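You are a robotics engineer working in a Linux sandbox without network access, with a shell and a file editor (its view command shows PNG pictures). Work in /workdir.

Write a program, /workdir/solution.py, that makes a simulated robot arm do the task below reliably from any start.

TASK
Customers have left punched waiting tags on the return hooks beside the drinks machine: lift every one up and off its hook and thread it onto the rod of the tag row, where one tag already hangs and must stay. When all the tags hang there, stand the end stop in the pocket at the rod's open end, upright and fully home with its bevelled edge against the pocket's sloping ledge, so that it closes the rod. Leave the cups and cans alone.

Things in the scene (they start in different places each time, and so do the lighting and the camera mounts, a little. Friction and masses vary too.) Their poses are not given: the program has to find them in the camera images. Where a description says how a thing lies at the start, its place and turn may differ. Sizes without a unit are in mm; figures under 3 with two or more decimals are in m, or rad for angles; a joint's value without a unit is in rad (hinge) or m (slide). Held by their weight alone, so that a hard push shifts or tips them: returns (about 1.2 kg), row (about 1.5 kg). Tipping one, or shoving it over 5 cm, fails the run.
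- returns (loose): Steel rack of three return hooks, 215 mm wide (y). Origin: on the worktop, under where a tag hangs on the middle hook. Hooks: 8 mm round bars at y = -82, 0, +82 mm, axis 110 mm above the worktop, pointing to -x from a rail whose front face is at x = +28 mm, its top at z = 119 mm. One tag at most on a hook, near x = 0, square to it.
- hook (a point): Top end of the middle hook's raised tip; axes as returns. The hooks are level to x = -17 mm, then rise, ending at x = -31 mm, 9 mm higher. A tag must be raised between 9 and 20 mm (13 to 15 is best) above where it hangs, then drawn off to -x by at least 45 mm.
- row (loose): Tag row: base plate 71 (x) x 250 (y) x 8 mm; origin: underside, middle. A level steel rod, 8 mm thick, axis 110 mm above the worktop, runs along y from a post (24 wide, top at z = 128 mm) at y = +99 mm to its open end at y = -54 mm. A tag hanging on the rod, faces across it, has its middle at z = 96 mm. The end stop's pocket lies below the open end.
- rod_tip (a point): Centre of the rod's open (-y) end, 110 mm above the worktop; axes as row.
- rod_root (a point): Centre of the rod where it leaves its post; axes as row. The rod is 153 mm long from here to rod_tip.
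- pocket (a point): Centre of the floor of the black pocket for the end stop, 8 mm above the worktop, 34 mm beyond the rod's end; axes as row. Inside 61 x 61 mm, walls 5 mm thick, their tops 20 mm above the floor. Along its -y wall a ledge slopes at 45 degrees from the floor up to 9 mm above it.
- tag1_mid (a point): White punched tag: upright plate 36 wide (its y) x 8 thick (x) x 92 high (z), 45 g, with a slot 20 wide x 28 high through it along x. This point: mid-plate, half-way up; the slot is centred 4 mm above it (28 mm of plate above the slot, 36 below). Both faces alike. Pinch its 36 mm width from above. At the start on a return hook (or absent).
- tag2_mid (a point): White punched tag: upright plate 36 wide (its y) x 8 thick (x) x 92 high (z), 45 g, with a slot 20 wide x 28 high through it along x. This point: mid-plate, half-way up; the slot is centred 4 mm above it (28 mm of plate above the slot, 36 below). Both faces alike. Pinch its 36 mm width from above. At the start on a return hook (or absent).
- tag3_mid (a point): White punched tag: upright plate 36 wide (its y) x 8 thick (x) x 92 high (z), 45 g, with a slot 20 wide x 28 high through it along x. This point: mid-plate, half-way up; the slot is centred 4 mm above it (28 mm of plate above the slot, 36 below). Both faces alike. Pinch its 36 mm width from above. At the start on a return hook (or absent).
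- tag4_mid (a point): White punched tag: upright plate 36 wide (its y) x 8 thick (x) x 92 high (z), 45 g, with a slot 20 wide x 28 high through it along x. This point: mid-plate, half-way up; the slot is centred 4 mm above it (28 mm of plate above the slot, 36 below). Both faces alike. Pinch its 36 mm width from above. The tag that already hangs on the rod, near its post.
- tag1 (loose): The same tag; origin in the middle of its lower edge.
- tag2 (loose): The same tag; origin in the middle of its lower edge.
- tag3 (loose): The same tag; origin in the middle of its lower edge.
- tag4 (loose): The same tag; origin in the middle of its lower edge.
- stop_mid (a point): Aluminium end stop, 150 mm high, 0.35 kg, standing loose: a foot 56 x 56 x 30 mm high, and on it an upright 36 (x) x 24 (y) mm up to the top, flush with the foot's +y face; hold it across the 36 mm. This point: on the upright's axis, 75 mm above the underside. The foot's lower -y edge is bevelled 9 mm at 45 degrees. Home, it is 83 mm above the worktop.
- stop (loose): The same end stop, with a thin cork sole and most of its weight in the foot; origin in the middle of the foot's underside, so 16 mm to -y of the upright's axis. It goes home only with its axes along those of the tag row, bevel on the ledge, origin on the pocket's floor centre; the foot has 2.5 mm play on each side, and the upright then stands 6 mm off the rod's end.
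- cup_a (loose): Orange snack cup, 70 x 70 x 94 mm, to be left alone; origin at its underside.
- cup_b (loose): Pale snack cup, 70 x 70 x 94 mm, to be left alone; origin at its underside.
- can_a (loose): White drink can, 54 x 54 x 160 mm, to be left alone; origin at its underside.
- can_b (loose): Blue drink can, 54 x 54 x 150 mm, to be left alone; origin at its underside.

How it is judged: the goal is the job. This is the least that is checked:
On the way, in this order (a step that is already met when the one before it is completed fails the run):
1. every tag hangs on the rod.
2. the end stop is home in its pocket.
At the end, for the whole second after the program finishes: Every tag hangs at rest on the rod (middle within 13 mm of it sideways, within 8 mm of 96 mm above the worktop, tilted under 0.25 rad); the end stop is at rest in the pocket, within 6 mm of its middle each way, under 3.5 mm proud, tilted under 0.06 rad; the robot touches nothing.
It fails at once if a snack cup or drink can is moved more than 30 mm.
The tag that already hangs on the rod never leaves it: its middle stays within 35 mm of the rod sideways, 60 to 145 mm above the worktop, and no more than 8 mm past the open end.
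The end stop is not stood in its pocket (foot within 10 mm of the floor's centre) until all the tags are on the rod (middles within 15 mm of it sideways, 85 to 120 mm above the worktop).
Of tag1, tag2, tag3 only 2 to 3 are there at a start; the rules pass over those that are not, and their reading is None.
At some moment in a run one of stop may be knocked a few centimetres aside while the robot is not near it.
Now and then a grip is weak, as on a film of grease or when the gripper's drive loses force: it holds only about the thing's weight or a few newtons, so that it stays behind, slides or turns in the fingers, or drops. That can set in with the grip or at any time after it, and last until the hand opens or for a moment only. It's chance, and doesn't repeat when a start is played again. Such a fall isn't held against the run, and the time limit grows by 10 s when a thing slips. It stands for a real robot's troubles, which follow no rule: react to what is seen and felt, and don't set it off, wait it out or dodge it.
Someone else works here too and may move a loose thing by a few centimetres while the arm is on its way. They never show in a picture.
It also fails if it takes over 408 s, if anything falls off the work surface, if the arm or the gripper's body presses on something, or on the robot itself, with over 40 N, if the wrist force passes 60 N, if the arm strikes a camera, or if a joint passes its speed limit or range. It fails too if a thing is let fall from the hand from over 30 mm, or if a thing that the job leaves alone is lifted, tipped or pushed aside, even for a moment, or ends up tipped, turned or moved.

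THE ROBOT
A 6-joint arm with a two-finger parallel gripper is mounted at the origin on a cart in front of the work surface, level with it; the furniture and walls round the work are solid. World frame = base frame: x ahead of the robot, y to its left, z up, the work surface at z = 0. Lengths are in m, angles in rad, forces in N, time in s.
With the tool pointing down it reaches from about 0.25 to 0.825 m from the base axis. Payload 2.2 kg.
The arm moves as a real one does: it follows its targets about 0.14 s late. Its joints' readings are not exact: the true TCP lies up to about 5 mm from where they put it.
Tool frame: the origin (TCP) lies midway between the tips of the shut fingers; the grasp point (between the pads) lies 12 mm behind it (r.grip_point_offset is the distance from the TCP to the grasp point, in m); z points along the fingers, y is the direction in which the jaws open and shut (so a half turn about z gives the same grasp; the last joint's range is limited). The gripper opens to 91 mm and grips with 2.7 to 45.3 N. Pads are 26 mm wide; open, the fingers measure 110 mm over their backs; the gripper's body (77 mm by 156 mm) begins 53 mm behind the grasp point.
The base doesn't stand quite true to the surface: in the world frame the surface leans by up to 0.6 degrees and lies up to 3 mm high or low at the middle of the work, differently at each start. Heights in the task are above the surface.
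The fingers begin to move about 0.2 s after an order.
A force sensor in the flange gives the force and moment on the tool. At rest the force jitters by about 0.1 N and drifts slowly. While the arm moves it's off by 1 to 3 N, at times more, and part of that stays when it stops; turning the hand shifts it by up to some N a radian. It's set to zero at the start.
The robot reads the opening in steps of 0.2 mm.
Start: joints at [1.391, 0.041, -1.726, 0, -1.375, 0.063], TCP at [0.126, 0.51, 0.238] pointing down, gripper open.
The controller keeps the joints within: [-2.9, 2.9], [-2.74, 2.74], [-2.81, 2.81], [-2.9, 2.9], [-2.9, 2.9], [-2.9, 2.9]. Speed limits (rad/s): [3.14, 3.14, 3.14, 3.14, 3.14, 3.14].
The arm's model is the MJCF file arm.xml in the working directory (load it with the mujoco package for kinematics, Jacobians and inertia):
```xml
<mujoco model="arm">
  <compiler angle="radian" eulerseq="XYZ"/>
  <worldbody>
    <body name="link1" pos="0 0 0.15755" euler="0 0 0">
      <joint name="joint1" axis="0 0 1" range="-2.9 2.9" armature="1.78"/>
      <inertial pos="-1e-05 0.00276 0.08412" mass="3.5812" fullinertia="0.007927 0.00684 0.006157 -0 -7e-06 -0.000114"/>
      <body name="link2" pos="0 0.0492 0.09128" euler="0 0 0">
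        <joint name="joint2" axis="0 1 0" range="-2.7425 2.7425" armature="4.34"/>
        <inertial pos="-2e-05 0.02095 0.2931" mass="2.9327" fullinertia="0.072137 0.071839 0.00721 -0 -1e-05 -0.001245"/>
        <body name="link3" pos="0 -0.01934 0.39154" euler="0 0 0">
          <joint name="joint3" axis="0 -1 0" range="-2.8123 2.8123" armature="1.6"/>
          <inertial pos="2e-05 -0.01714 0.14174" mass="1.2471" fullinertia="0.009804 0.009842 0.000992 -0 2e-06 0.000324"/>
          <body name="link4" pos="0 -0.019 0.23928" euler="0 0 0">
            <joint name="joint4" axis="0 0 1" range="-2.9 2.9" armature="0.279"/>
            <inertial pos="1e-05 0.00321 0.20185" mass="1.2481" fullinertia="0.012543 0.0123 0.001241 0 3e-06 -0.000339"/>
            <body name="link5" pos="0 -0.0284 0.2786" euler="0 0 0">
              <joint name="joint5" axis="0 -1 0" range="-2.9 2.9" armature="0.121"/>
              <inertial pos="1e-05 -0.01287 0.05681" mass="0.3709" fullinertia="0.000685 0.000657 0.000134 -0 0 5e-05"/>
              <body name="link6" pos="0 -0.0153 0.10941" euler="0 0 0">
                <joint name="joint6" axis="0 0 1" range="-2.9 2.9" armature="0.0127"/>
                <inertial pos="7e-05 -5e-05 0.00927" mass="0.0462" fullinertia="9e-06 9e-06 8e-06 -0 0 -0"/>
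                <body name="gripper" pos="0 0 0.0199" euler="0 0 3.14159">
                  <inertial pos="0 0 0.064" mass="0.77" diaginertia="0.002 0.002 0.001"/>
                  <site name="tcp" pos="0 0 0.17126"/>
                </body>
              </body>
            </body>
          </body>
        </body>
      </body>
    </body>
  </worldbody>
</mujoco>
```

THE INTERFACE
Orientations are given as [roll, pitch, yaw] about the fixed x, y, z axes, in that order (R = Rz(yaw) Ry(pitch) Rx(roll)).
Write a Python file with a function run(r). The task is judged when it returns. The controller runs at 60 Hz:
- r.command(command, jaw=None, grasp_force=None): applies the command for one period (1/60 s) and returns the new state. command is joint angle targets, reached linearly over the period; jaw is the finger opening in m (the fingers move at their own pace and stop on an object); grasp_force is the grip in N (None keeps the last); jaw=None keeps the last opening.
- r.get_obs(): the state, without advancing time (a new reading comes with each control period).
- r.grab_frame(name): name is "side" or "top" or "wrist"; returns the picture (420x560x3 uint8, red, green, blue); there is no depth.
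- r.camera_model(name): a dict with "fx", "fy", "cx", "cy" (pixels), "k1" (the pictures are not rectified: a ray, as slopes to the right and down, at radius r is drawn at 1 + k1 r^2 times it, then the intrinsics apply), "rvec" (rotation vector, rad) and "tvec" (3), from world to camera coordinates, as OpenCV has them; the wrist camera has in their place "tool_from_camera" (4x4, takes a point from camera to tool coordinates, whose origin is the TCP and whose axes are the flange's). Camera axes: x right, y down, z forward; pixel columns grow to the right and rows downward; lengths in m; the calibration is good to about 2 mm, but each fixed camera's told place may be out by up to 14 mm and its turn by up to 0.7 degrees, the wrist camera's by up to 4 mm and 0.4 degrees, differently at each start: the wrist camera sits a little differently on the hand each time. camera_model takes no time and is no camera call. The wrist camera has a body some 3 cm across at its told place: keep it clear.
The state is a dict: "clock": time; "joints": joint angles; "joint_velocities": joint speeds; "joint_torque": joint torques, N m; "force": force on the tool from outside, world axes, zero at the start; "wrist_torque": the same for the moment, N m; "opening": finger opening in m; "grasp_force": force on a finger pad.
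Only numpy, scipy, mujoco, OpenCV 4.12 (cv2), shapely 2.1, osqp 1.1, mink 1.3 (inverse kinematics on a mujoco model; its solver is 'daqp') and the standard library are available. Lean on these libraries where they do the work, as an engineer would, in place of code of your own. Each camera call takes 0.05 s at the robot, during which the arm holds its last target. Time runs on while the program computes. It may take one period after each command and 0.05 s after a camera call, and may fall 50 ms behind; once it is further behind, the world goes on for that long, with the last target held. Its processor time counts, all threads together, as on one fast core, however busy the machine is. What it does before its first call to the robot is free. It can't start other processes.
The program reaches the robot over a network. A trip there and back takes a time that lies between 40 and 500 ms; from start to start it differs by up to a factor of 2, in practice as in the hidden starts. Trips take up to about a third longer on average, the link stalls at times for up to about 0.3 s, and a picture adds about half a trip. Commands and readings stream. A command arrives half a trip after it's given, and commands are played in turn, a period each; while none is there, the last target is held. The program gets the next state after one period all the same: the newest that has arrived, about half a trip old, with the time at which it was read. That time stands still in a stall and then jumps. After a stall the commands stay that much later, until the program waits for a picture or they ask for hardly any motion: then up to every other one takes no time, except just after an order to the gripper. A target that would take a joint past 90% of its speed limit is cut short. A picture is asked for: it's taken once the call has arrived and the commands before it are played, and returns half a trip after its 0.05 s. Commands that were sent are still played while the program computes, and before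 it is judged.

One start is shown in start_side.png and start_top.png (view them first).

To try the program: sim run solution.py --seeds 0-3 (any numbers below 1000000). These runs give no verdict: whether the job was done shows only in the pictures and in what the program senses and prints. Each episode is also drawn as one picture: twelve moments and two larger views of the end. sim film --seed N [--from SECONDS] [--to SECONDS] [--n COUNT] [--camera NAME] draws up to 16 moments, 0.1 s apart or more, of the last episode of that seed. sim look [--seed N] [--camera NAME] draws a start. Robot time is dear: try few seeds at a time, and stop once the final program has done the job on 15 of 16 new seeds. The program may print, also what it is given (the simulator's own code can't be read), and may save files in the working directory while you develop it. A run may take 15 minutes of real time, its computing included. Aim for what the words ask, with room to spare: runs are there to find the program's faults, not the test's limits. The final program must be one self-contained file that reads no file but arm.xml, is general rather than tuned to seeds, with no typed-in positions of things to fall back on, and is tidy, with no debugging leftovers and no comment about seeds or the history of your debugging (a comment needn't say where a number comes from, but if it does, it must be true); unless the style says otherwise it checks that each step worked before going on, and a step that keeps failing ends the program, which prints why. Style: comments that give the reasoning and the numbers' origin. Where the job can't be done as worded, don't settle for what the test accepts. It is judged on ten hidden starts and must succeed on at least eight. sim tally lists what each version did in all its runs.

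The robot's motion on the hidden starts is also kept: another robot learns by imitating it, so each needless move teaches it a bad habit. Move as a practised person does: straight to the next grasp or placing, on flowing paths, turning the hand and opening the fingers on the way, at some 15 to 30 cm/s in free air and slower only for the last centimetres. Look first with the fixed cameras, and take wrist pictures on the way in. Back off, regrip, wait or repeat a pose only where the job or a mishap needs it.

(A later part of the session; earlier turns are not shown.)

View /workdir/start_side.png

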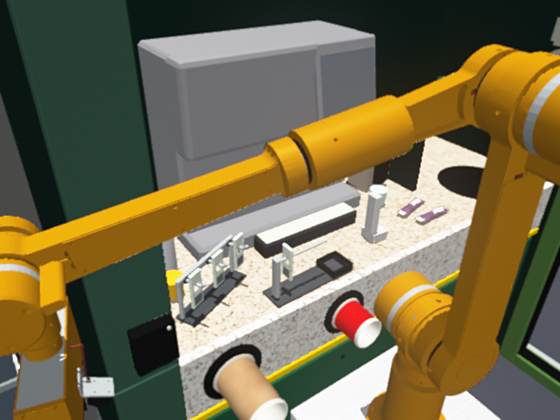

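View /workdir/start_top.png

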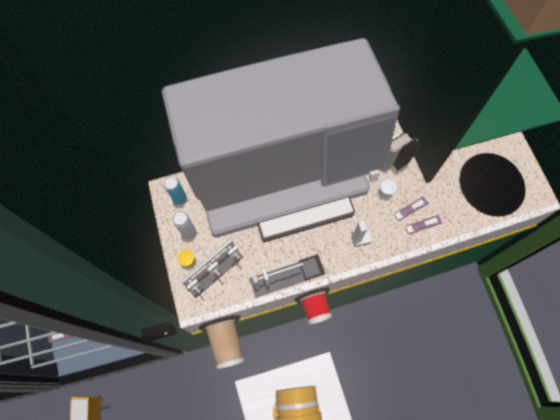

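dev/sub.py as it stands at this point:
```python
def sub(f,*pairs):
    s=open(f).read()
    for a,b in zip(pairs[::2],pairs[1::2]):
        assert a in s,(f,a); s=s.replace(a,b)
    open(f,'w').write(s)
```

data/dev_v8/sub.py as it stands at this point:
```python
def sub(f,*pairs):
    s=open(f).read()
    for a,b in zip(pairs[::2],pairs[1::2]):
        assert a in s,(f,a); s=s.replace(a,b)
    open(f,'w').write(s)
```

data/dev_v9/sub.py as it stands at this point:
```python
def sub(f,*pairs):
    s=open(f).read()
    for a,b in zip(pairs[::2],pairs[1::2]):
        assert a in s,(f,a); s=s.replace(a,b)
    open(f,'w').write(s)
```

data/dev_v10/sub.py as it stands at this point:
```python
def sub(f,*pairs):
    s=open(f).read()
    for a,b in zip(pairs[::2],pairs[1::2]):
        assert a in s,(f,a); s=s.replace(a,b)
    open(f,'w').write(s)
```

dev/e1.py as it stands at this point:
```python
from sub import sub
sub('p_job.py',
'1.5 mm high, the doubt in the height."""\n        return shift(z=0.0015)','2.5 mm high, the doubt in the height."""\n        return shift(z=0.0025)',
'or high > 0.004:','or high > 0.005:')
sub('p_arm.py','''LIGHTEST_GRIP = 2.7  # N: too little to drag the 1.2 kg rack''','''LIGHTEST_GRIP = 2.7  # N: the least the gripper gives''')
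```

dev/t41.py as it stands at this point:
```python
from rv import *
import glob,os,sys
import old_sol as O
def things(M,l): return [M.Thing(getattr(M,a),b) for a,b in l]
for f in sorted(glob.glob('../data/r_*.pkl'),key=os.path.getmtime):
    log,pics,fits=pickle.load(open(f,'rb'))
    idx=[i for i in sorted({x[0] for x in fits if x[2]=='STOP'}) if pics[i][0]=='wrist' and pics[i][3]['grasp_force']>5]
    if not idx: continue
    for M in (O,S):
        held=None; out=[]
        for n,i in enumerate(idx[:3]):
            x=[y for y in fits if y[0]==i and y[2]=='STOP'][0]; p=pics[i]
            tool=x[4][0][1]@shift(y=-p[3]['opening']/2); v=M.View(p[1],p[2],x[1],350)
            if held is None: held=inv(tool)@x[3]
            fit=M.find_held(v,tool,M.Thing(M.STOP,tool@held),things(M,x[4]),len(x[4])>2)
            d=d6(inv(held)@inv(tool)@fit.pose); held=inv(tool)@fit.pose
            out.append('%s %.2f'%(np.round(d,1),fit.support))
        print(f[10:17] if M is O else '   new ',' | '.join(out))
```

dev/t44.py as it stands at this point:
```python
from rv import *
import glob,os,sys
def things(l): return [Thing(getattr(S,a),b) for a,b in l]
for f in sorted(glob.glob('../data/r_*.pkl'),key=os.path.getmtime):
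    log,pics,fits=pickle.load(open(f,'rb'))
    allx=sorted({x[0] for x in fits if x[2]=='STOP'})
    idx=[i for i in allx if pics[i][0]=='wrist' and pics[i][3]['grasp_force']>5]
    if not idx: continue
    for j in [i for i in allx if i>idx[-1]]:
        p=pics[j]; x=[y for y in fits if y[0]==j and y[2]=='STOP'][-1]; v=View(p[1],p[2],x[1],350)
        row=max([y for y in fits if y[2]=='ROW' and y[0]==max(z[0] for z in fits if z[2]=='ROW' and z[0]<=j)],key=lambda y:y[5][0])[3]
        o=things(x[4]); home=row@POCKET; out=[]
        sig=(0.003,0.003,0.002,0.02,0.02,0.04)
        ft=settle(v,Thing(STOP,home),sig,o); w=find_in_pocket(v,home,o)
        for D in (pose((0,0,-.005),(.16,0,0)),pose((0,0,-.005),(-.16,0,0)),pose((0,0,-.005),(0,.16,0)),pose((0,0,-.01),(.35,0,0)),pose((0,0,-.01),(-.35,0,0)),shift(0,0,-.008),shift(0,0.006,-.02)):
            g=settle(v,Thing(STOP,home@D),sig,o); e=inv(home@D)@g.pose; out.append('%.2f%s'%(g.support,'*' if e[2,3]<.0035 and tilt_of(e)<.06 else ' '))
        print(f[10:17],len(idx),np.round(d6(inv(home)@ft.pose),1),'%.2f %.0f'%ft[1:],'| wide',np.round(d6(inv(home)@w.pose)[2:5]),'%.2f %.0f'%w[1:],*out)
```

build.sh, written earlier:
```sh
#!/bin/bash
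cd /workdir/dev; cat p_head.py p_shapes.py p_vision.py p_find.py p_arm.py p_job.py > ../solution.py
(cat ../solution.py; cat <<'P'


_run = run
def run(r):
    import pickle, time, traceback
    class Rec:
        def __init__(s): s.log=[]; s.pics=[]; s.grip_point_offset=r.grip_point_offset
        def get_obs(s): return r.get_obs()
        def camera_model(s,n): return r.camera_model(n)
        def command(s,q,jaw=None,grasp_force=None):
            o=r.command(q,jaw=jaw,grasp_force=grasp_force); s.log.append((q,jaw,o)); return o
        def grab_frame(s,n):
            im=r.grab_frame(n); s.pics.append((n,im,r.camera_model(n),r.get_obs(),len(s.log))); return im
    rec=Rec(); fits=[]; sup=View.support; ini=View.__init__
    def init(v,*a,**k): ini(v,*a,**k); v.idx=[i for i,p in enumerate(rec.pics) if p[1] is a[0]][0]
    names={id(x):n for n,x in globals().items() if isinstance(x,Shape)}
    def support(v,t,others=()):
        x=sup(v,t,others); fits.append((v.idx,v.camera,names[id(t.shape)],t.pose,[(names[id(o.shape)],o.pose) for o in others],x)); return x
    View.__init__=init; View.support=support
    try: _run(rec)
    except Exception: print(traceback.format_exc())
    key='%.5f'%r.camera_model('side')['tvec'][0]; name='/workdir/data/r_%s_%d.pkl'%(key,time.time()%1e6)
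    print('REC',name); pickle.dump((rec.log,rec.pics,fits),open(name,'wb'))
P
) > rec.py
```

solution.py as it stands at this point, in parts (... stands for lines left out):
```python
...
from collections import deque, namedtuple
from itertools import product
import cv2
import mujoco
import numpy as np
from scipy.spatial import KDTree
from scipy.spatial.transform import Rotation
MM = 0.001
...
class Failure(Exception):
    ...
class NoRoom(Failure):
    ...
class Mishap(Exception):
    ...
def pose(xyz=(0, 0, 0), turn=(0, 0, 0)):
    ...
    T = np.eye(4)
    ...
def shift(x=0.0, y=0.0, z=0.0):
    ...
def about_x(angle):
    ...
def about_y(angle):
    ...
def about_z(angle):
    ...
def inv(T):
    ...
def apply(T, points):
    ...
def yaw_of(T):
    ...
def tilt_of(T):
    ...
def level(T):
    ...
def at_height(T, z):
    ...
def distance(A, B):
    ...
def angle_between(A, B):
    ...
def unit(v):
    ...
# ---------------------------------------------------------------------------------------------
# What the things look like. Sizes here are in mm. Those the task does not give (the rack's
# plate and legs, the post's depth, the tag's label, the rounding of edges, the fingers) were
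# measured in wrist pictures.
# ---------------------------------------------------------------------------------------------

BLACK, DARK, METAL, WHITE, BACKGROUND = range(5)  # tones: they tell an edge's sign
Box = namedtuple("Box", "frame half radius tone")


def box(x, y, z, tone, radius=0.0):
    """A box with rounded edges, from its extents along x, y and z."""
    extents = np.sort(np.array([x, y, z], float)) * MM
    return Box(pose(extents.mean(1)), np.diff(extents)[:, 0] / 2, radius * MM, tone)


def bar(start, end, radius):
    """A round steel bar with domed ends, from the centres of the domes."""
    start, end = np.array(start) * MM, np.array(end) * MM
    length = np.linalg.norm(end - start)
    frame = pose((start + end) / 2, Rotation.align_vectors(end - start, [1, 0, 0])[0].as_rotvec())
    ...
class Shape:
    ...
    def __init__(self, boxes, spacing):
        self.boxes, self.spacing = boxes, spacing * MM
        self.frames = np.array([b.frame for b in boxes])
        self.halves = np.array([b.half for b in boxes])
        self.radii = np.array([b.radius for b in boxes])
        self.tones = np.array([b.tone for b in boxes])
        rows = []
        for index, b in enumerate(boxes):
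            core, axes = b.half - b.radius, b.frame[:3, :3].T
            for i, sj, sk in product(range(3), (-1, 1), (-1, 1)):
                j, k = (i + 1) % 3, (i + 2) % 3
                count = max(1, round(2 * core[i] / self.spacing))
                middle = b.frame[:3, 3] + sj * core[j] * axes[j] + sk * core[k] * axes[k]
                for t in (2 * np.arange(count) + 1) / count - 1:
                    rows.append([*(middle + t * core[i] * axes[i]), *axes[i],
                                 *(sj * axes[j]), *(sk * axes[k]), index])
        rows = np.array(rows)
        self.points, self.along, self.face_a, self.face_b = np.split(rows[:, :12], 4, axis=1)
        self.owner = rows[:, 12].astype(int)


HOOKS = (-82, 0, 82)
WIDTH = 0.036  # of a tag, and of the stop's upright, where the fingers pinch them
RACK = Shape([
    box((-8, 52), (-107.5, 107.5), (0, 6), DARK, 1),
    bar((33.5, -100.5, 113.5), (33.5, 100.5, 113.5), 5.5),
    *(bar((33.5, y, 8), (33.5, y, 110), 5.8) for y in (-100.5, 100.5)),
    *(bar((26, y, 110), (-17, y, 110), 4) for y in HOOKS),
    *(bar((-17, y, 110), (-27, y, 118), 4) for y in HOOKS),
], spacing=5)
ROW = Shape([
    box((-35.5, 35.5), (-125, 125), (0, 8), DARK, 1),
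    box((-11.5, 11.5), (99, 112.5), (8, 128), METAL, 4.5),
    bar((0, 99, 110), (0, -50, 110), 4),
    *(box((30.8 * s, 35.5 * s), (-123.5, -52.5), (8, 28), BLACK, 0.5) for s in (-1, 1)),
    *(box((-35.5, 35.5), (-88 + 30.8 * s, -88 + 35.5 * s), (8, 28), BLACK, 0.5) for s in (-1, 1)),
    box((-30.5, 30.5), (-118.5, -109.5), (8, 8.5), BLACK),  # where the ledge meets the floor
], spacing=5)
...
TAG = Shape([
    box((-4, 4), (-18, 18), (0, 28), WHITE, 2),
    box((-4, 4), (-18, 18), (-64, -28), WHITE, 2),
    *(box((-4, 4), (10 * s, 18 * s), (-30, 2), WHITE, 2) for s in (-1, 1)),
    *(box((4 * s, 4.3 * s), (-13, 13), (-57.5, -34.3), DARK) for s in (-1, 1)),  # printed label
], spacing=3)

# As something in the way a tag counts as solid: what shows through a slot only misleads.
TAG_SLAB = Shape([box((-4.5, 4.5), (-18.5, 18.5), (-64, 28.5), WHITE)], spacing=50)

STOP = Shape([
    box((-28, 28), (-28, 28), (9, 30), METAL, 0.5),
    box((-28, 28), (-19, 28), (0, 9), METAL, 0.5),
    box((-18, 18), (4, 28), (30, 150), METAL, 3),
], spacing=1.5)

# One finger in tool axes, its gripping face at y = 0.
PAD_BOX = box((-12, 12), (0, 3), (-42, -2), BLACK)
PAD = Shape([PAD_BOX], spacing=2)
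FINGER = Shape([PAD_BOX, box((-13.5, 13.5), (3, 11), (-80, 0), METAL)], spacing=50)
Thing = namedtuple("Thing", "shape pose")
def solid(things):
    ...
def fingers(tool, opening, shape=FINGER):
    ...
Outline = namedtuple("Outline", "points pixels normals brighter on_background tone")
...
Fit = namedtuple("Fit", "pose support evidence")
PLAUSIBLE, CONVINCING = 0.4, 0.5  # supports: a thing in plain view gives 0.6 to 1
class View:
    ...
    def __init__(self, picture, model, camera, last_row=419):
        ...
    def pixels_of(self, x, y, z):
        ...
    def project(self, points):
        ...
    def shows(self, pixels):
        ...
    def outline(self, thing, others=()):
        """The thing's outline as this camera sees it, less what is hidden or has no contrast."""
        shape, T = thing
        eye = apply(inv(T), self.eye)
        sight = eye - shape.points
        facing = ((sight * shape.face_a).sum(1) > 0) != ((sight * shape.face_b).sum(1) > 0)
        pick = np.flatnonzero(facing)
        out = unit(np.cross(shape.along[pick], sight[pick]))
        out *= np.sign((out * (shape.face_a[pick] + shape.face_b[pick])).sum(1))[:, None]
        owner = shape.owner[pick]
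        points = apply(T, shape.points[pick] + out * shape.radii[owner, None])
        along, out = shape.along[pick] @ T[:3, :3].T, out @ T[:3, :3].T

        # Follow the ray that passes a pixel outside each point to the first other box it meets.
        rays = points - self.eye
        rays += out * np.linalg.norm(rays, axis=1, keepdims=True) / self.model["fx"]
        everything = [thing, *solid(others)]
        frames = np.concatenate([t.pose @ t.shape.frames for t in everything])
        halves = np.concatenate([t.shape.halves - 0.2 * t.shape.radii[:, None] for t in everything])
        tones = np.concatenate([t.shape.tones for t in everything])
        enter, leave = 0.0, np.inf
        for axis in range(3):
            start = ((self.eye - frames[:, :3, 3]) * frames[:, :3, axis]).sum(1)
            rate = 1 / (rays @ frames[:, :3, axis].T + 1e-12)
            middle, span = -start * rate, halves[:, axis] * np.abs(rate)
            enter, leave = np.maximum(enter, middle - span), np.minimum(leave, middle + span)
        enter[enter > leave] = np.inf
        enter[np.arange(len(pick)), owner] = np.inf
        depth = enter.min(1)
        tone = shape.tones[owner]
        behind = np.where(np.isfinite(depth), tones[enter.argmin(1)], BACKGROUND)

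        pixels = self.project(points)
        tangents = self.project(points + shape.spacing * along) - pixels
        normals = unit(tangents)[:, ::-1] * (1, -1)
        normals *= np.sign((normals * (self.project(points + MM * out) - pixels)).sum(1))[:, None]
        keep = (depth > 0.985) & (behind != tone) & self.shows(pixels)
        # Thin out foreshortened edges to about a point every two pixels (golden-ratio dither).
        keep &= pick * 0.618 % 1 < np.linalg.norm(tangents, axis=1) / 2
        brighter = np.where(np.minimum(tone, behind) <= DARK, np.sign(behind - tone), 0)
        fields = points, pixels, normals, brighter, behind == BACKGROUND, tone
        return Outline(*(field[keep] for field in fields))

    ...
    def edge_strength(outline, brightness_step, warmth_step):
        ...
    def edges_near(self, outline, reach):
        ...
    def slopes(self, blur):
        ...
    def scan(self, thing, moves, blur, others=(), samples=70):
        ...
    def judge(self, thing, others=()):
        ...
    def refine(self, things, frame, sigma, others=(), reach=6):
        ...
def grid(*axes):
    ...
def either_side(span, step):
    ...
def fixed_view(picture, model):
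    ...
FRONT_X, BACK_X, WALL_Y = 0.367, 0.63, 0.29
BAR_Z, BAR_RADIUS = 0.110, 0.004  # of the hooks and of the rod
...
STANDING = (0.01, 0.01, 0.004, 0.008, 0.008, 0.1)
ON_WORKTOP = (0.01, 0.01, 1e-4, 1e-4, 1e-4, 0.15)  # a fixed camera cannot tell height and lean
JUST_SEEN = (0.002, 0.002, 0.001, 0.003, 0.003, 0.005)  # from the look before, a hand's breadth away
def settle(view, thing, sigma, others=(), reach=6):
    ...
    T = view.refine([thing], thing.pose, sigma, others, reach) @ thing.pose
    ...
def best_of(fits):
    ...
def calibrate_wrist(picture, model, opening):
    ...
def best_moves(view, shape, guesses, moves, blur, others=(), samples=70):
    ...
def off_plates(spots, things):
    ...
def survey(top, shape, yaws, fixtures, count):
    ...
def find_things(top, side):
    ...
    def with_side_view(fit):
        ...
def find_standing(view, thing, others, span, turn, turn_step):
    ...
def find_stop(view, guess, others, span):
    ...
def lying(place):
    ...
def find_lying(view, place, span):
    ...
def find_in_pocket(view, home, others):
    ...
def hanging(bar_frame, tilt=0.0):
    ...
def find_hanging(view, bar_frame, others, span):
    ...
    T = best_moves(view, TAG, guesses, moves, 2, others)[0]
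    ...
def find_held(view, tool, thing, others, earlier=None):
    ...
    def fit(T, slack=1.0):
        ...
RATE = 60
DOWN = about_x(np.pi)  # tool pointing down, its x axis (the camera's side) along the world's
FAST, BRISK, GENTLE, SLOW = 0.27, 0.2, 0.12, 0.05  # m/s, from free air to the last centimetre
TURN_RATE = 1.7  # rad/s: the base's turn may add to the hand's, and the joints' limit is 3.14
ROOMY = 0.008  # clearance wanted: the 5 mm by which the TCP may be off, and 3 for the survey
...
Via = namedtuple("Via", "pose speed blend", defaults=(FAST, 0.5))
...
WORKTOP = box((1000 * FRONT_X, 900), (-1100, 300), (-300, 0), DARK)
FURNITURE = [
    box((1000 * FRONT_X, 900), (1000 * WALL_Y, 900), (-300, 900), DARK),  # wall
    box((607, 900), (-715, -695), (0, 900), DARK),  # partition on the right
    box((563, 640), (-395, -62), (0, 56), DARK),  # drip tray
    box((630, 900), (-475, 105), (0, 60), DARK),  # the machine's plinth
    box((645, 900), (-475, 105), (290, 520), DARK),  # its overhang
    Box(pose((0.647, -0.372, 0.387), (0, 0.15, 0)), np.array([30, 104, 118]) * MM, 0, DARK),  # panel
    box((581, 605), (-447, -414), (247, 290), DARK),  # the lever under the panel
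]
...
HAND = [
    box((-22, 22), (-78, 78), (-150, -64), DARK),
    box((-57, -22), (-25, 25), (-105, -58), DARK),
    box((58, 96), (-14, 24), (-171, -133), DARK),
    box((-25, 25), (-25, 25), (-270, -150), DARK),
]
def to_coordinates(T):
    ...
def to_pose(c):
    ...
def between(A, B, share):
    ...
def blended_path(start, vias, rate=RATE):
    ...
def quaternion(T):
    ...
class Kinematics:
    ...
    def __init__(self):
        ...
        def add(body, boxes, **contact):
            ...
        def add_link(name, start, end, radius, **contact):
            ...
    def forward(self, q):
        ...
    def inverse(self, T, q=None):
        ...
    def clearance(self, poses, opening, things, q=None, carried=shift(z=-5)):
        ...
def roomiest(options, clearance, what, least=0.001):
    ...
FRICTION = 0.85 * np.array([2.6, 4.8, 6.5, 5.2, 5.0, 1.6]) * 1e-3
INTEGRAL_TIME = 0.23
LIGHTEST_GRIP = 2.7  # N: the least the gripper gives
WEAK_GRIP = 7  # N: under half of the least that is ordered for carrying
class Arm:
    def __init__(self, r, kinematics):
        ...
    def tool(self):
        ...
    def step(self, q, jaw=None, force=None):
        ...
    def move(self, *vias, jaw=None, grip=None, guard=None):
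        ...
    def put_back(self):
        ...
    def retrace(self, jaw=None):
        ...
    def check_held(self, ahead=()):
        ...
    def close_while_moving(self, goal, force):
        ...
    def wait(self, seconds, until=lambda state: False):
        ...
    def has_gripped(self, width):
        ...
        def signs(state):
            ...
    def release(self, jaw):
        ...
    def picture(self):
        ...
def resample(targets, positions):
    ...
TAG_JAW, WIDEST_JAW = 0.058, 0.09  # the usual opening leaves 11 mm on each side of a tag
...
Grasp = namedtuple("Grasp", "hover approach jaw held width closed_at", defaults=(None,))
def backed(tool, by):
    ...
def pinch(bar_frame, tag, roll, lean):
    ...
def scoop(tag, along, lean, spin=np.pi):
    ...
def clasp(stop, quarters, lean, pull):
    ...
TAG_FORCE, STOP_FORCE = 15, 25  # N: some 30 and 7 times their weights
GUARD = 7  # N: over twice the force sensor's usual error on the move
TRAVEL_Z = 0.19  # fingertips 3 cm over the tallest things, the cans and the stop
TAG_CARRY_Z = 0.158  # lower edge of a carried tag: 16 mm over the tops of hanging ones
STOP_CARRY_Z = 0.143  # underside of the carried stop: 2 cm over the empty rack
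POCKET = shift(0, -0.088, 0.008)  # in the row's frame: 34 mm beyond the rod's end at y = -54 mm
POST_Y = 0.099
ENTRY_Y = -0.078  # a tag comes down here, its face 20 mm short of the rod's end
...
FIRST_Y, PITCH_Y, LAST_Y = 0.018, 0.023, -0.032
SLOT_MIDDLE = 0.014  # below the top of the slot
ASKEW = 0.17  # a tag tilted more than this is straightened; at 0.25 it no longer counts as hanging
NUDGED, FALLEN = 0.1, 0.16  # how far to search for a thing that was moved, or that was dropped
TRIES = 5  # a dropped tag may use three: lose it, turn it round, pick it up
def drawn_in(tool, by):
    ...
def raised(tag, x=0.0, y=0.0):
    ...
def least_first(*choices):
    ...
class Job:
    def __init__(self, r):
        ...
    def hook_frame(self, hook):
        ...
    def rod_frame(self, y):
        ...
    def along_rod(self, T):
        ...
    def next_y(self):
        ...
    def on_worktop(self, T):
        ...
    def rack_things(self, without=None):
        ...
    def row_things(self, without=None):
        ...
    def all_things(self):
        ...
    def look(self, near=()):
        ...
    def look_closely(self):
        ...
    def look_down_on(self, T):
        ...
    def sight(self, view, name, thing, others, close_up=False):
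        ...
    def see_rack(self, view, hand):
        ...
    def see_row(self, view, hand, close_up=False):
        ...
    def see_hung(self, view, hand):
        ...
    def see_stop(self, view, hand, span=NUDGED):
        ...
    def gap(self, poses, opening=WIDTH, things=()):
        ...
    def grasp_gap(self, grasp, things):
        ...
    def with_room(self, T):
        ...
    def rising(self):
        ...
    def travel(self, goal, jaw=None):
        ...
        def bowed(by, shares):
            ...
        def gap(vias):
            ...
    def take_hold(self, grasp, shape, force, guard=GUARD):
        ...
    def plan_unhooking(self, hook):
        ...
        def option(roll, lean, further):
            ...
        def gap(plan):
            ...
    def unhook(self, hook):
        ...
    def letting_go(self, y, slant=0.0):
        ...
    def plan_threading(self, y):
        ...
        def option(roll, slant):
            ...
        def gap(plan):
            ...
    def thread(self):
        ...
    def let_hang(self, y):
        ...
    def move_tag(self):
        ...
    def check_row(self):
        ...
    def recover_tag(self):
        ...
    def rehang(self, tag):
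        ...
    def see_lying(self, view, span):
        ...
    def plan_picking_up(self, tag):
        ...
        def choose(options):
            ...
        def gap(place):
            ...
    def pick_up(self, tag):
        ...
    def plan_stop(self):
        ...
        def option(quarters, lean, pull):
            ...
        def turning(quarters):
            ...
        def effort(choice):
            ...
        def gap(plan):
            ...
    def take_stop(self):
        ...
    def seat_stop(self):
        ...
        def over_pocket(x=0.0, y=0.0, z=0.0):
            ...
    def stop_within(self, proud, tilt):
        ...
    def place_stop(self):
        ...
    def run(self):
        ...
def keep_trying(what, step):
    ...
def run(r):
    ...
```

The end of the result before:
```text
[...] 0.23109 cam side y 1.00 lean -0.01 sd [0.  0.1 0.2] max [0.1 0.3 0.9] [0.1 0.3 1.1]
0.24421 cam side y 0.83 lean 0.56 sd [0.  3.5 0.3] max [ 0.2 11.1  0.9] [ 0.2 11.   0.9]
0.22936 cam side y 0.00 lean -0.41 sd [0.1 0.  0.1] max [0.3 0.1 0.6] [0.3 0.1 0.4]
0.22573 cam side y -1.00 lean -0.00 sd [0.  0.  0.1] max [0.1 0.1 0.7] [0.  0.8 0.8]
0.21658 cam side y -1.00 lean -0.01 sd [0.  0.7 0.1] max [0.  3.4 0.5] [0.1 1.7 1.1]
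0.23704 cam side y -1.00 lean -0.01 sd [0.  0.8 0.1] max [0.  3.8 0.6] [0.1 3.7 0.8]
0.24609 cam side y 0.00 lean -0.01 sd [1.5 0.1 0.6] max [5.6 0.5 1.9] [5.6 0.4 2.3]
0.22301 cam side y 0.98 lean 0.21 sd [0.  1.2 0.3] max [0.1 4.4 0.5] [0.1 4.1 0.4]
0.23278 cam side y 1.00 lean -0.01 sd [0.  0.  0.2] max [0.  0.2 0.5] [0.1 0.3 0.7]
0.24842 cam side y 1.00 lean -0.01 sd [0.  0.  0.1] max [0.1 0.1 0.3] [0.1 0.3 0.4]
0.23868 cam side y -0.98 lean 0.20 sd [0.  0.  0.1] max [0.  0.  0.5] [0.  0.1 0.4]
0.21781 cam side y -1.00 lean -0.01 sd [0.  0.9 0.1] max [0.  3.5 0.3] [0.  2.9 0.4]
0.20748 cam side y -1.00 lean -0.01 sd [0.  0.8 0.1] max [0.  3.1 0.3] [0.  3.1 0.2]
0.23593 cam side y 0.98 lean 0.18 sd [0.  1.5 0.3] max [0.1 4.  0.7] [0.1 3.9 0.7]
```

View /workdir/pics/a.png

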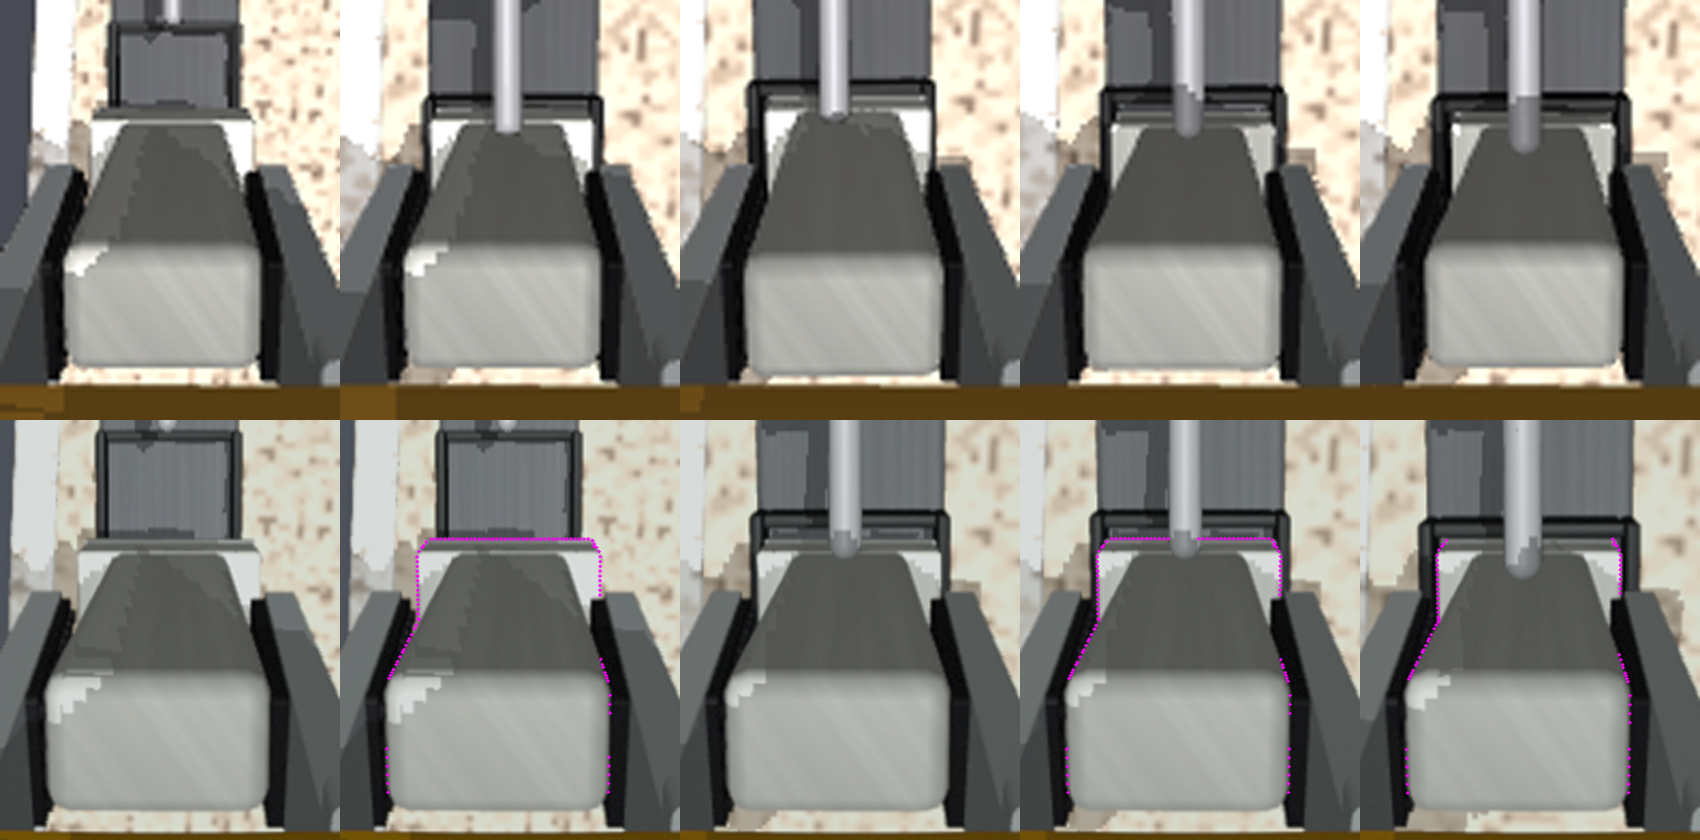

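```bash
cd /workdir/dev && cp -r /workdir/dev /workdir/data/dev_v11 && cp ../solution.py old_sol.py && cat > e1.py <<'E'
from sub import sub
sub('p_shapes.py',
'''Box = namedtuple("Box", "frame half radius tone")


def box(x, y, z, tone, radius=0.0):
    """A box with rounded edges, from its extents along x, y and z."""
    extents = np.sort(np.array([x, y, z], float)) * MM
    return Box(pose(extents.mean(1)), np.diff(extents)[:, 0] / 2, radius * MM, tone)
''','''Box = namedtuple("Box", "frame half radius tone creased", defaults=(False,))


def box(x, y, z, tone, radius=0.0, creased=False):
    """A box with rounded edges, from its extents along x, y and z.

    If creased, the edges between its lighter top and its sides count as outline too.
    """
    extents = np.sort(np.array([x, y, z], float)) * MM
    return Box(pose(extents.mean(1)), np.diff(extents)[:, 0] / 2, radius * MM, tone, creased)
''',
'''        self.owner = rows[:, 12].astype(int)
''',
'''        self.owner = rows[:, 12].astype(int)
        on_top = (self.face_a + self.face_b)[:, 2] > 0.5
        self.creased = on_top & np.array([b.creased for b in boxes])[self.owner]
        for b in boxes:  # there is no crease where another box stands on the edge
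            above = apply(inv(b.frame), self.points + (0, 0, 2 * MM))
            self.creased &= (np.abs(above) > b.half).any(1)
''',
'''STOP = Shape([
    box((-28, 28), (-28, 28), (9, 30), METAL, 0.5),''','''# From the hand the foot's side is only 6 pixels deep: without the crease it passes for the sole.
STOP = Shape([
    box((-28, 28), (-28, 28), (9, 30), METAL, 0.5, creased=True),''')
sub('p_vision.py',
'''        facing = ((sight * shape.face_a).sum(1) > 0) != ((sight * shape.face_b).sum(1) > 0)
        pick = np.flatnonzero(facing)
        out = unit(np.cross(shape.along[pick], sight[pick]))
        out *= np.sign((out * (shape.face_a[pick] + shape.face_b[pick])).sum(1))[:, None]
        owner = shape.owner[pick]
        points = apply(T, shape.points[pick] + out * shape.radii[owner, None])
''',
'''        faces = sum((sight * face).sum(1) > 0 for face in (shape.face_a, shape.face_b))  # in view
        pick = np.flatnonzero((faces == 1) | ((faces == 2) & shape.creased))
        owner, crease = shape.owner[pick], faces[pick] == 2
        corner = unit(shape.face_a[pick] + shape.face_b[pick])
        out = unit(np.cross(shape.along[pick], sight[pick]))  # at a crease, towards the top face
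        out *= np.sign(np.where(crease, out[:, 2], (out * corner).sum(1)))[:, None]
        rounding = np.where(crease[:, None], corner, out) * shape.radii[owner, None]
        points = apply(T, shape.points[pick] + rounding)
''',
'''        behind = np.where(np.isfinite(depth), tones[enter.argmin(1)], BACKGROUND)
''',
'''        behind = np.where(np.isfinite(depth), tones[enter.argmin(1)], BACKGROUND)
        behind[crease] = WHITE
''',
'''np.where(np.minimum(tone, behind) <= DARK, np.sign''','''np.where(crease | (np.minimum(tone, behind) <= DARK), np.sign''')
E
python e1.py; cd ..; dev/build.sh; cd dev; python t47.py; python t41.py | tail -32;  python t44.py | grep -v " 1 \[" | cut -c1-110
```

```text
0.22391 cam side y -1.00 lean 0.00 sd [0.  1.  0.2] max [0.1 3.7 1. ] [0.1 4.5 1.4]
0.21676 cam side y -0.98 lean 0.19 sd [0.  0.  0.1] max [0.1 0.4 0.3] [0.1 0.4 0.1]
0.23109 cam side y 1.00 lean -0.01 sd [0.  0.1 0.2] max [0.1 0.4 0.7] [0.1 0.5 0.9]
0.24421 cam side y 0.83 lean 0.56 sd [0.  3.5 0.3] max [ 0.2 11.1  0.9] [ 0.2 11.   0.9]
0.22936 cam side y 0.00 lean -0.41 sd [0.1 0.  0.1] max [0.7 0.3 1.5] [0.4 0.3 0.8]
0.22573 cam side y -1.00 lean -0.00 sd [0.  0.  0.1] max [0.1 0.3 0.6] [0.  0.7 0.8]
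0.21658 cam side y -1.00 lean -0.01 sd [0.  0.  0.1] max [0.  0.2 0.4] [0.1 1.5 1.2]
0.23704 cam side y -1.00 lean -0.01 sd [0.  0.  0.1] max [0.  0.2 0.6] [0.1 0.3 0.8]
0.24609 cam side y 0.00 lean -0.01 sd [0.1 0.  0.3] max [0.4 0.1 1. ] [0.4 0.2 0.3]
0.22301 cam side y 0.98 lean 0.21 sd [0.  0.1 0.3] max [0.1 0.2 0.6] [0.1 0.3 0.4]
0.23278 cam side y 1.00 lean -0.01 sd [0.  0.  0.2] max [0.1 0.3 0.4] [0.1 0.8 0.4]
0.24842 cam side y 1.00 lean -0.01 sd [0.  0.  0.1] max [0.1 0.1 0.2] [0.1 0.5 0.3]
0.23868 cam side y -0.98 lean 0.20 sd [0.  0.  0.1] max [0.  0.1 0.4] [0.  0.3 0.4]
0.21781 cam side y -1.00 lean -0.01 sd [0.  0.  0.1] max [0.  0.2 0.3] [0.  0.5 0.4]
0.20748 cam side y -1.00 lean -0.01 sd [0.  0.  0.1] max [0.  0.2 0.3] [0.  0.4 0.2]
0.23593 cam side y 0.98 lean 0.18 sd [0.  0.8 0.5] max [0.1 4.  1.7] [0.1 3.9 1.5]
0.23109 [-0.   0.1  0.2  0.1  0.3  0. ] 0.90 | [-0.   0.1  0.5 -0.1  0.3 -0.5] 0.93 | [-0.   0.4  0.3  2.2  0.2 -0.3] 0.93
   new  [-0.   0.2  0.1  0.3  0.3  0. ] 0.87 | [-0.   0.2  0.4 -0.   0.3 -0.4] 0.89 | [-0.   0.6  0.3  3.7  0.2 -0.4] 0.91
0.24421 [-0.  -0.  -0.1  0.6  0.3 -0.3] 0.83 | [ 0.   0.1 -0.   0.6 -0.1  0.1] 0.93 | [-0.   0.1  0.   0.3  0.1 -0.1] 0.92
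   new  [-0.  -0.  -0.1  0.6  0.3 -0.3] 0.83 | [ 0.   0.1 -0.   0.6 -0.1  0.1] 0.93 | [-0.   0.1  0.   0.3  0.1 -0.1] 0.92
0.22936 [ 0.   0.  -0.2 -0.   1.4 -0.2] 0.68 | [-0.2  0.   0.5 -0.   0.8 -0.4] 0.89 | [-0.5  0.   0.4 -0.2  2.3  0.1] 0.94
   new  [-0.2 -0.  -0.4 -0.1 -2.1 -0.3] 0.60 | [-0.   0.   0.4 -0.3 -3.6 -0.1] 0.77 | [-0.8 -0.   0.5 -0.4  2.4  0.5] 0.82
0.22573 [ 0.  -0.1  0.2  0.  -0.3  0.6] 0.94 | [-0.1 -0.7  0.3 -3.6 -0.1 -0.2] 0.94 | [-0.  -0.1  0.2 -0.4 -0.  -0.1] 0.97
   new  [-0.  -0.3  0.2 -0.3 -0.3  0.7] 0.88 | [-0.1 -0.5  0.4 -2.9 -0.1 -0.2] 0.91 | [-0.  -0.1  0.2 -0.7 -0.  -0.1] 0.93
0.21658 [ 0.  -0.   0.  -0.5 -0.1  0.4] 0.89 | [ 0.1  1.4 -1.1 11.9  0.2 -0.7] 0.90 | [-0.1 -0.  -0.6  2.4  0.4 -0.9] 0.96
   new  [ 0.  -0.1  0.  -0.6 -0.1  0.1] 0.90 | [ 0.1  1.6 -1.1 12.2  0.2 -0.8] 0.92 | [-0.1 -0.  -0.6  2.3  0.4 -0.8] 0.95
0.23704 [ 0.  -0.1  0.2 -0.4 -0.   0.5] 0.90 | [ 0.1 -0.2  0.4 -1.7 -0.3  0.2] 0.94 | [ 0.   0.   0.2  0.2 -0.2 -0.2] 0.95
   new  [ 0.  -0.1  0.2 -0.5 -0.   0.2] 0.91 | [ 0.1 -0.2  0.4 -1.6 -0.3  0. ] 0.95 | [ 0.  -0.   0.2  0.1 -0.2 -0.4] 0.96
0.24609 [ 0.1  0.  -0.  -0.  -0.8 -0.2] 0.82 | [-0.  -0.1  0.6 -0.3  1.4  1. ] 0.86 | [ 0.8  0.   0.   0.2 -4.7  0.5] 0.93
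   new  [ 0.4 -0.  -0.2 -0.1 -1.3  0. ] 0.82 | [-0.  -0.1  0.5 -0.4  2.3  1.3] 0.83 | [ 0.4  0.1  0.1  0.2 -3.7  0. ] 0.94
0.21319 [ 0.   0.   0.  -0.  -0.4  0. ] 0.82
   new  [ 0.4 -0.  -0.1 -0.  -0.9  0.3] 0.82
0.21319 [ 0.  -0.  -0.1 -0.3 -0.5  0.3] 0.82
   new  [ 0.3 -0.1 -0.1 -0.3 -0.6  0.3] 0.82
0.22301 [-0.   0.   0.1 -0.8  0.1  0.2] 0.63 | [-0.3  4.3 -0.7 59.9  2.  -0.6] 0.88 | [ 0.   0.   0.   0.5 -0.1  0. ] 0.87
   new  [-0.  -0.   0.1 -0.4  0.1  0.3] 0.65 | [ 0.  -0.1  0.1  0.3  0.   0.4] 0.72 | [-0.   0.3  0.1  0.6  0.1 -0.3] 0.68
0.23278 [0.  0.  0.1 0.2 0.1 0. ] 0.96 | [-0.   0.2  0.3  0.7  0.1 -0.4] 0.96 | [-0.  -0.   0.2 -0.2  0.1 -0.3] 0.97
   new  [ 0.   0.2  0.   0.5  0.1 -0.2] 0.90 | [-0.   0.6  0.1  3.6  0.1 -0.4] 0.91 | [-0.  -0.1  0.2 -0.3  0.1 -0.3] 0.97
0.24842 [-0.   0.   0.1  0.3  0.2  0.1] 0.85 | [ 0.   0.1  0.2  0.3  0.  -0.2] 0.97 | [-0.  -0.   0.1 -0.3  0.  -0.1] 0.98
   new  [-0.   0.1 -0.   0.2  0.2  0. ] 0.85 | [ 0.   0.4  0.1  2.2  0.  -0.3] 0.96 | [-0.  -0.1  0.2 -0.3  0.  -0.2] 0.97
0.23868 [-0.   0.   0.1  0.   0.  -0.1] 0.77 | [-0.  -0.1  0.1 -0.8  0.1 -0.4] 0.97 | [-0.   0.1  0.1  0.4  0.1 -0.3] 0.97
   new  [-0.  -0.1  0.1 -0.4 -0.  -0.3] 0.77 | [-0.  -0.2  0.1 -1.   0.1 -0.4] 0.96 | [-0.   0.   0.1  0.   0.1 -0.4] 0.96
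0.21781 [-0.  -0.   0.1 -0.   0.  -0.1] 0.91 | [-0.  -0.5  0.2 -3.3  0.  -0.2] 0.96 | [-0.  -0.1  0.1 -0.7  0.  -0.1] 0.96
   new  [-0.  -0.2  0.1 -0.3  0.  -0.4] 0.90 | [-0.  -0.3  0.2 -2.7  0.  -0.2] 0.96 | [-0.  -0.1  0.1 -0.8  0.  -0.1] 0.96
0.20748 [-0.  -0.   0.  -0.2  0.1  0. ] 0.87 | [-0.  -0.4  0.1 -2.3  0.1 -0.3] 0.92 | [-0.  -0.   0.1  0.3  0.2 -0.7] 0.94
   new  [-0.  -0.2  0.  -0.5  0.1  0.2] 0.87 | [-0.  -0.2  0.1 -1.9  0.  -0.3] 0.94 | [-0.  -0.   0.1  0.2  0.2 -0.8] 0.95
0.23593 [ 0.   0.  -0.1  0.4 -0.2  0.1] 0.87 | [ 0.   0.1  0.1  0.6 -0.2  0.3] 0.91 | [ 0.   0.6  0.   3.9 -0.2  0.3] 0.90
   new  [ 0.   0.1 -0.1  0.9 -0.2  0. ] 0.87 | [ 0.   0.1  0.1  0.6 -0.2  0.2] 0.90 | [ 0.   0.5  0.   3.9 -0.2  0.2] 0.91
0.22391 3 [-0.2  0.2  0.3 -8.8  1.4 -5.4] 0.83 21 | wide [ 0. -9.  1.] 0.83 21 0.67* 0.58* 0.50  0.42* 0.44* 0
0.21676 3 [-0.2 -0.9  1.2 -7.6  2.1  2.6] 0.94 20 | wide [ 2. -7.  2.] 0.95 20 0.50* 0.64  0.54* 0.36  0.45  0
0.23109 3 [ 0.4  0.8  0.3  2.5 -0.4  0.1] 0.92 16 | wide [ 0.  3. -0.] 0.92 16 0.47* 0.61* 0.41* 0.28  0.32  0
0.24421 3 [ 0.3 -1.6  0.9 -4.   2.3  0. ] 0.86 20 | wide [ 1. -3.  2.] 0.86 20 0.66* 0.53* 0.62  0.51  0.46  0
0.22936 3 [-1.1  0.6 -1.3  6.2 10.6 19. ] 0.76 19 | wide [-2.  4. 99.] 0.71 20 0.31* 0.31* 0.59* 0.26* 0.13* 0
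0.22573 3 [-0.4  0.9 -0.5 -4.1  4.5 -5.1] 0.87 23 | wide [-1. -5.  5.] 0.87 23 0.65* 0.60  0.53* 0.53* 0.39* 0
0.21658 3 [-0.1  1.9 -0.7 -3.1  3.8 -0.9] 0.88 21 | wide [  0. -15.   4.] 0.89 21 0.69* 0.65  0.59* 0.46* 0.42
0.23704 3 [  0.    0.9  -0.1 -14.5   1.1  -7.2] 0.86 21 | wide [ -0. -16.   1.] 0.86 21 0.64* 0.64  0.55* 0.50
0.24609 3 [ 0.5 -0.1 -0.5 -0.9  3.1 -0.8] 0.93 23 | wide [-1. -1.  3.] 0.93 23 0.47* 0.51* 0.61* 0.38* 0.36* 0
0.22301 3 [ 0.7  2.1  0.9 24.8  1.9  4.1] 0.87 13 | wide [  11. -135.    0.] 0.89 14 0.58* 0.43* 0.44* 0.31* 0
0.22301 3 [ 0.8 -0.1  1.   6.6 -4.1  0. ] 0.80 11 | wide [ 1. -6. -4.] 0.77 12 0.59* 0.59* 0.34* 0.41* 0.33* 0
0.23278 3 [ 0.2  0.3  0.8 -4.4 -0.5 -3. ] 0.90 16 | wide [ 1. -5. -0.] 0.90 16 0.50* 0.54* 0.39* 0.27* 0.34  0
0.24842 3 [ 0.2  0.5  0.2 -0.1  0.1  1.4] 0.93 17 | wide [ 0. -0.  0.] 0.93 17 0.54* 0.61* 0.43* 0.30* 0.33  0
0.23868 3 [  0.   -0.8   1.1 -22.2   3.8   1.3] 0.87 15 | wide [  1. -23.   4.] 0.87 15 0.61* 0.63* 0.58* 0.34
0.21781 3 [-0.1  0.8 -1.3 -2.9  1.1 -5.8] 0.82 19 | wide [-2. -4.  1.] 0.81 19 0.56* 0.53  0.54* 0.48* 0.41* 0
0.20748 3 [ 0.   0.8 -0.9 -2.9 -1.4 -4.7] 0.79 16 | wide [-1. -4. -1.] 0.79 16 0.58* 0.59* 0.55* 0.51* 0.37* 0
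0.23593 3 [0.4 0.8 1.9 7.1 3.  2.5] 0.88 15 | wide [4. 6. 7.] 0.92 16 0.45* 0.69  0.54  0.35* 0.36* 0.80  0.63
```

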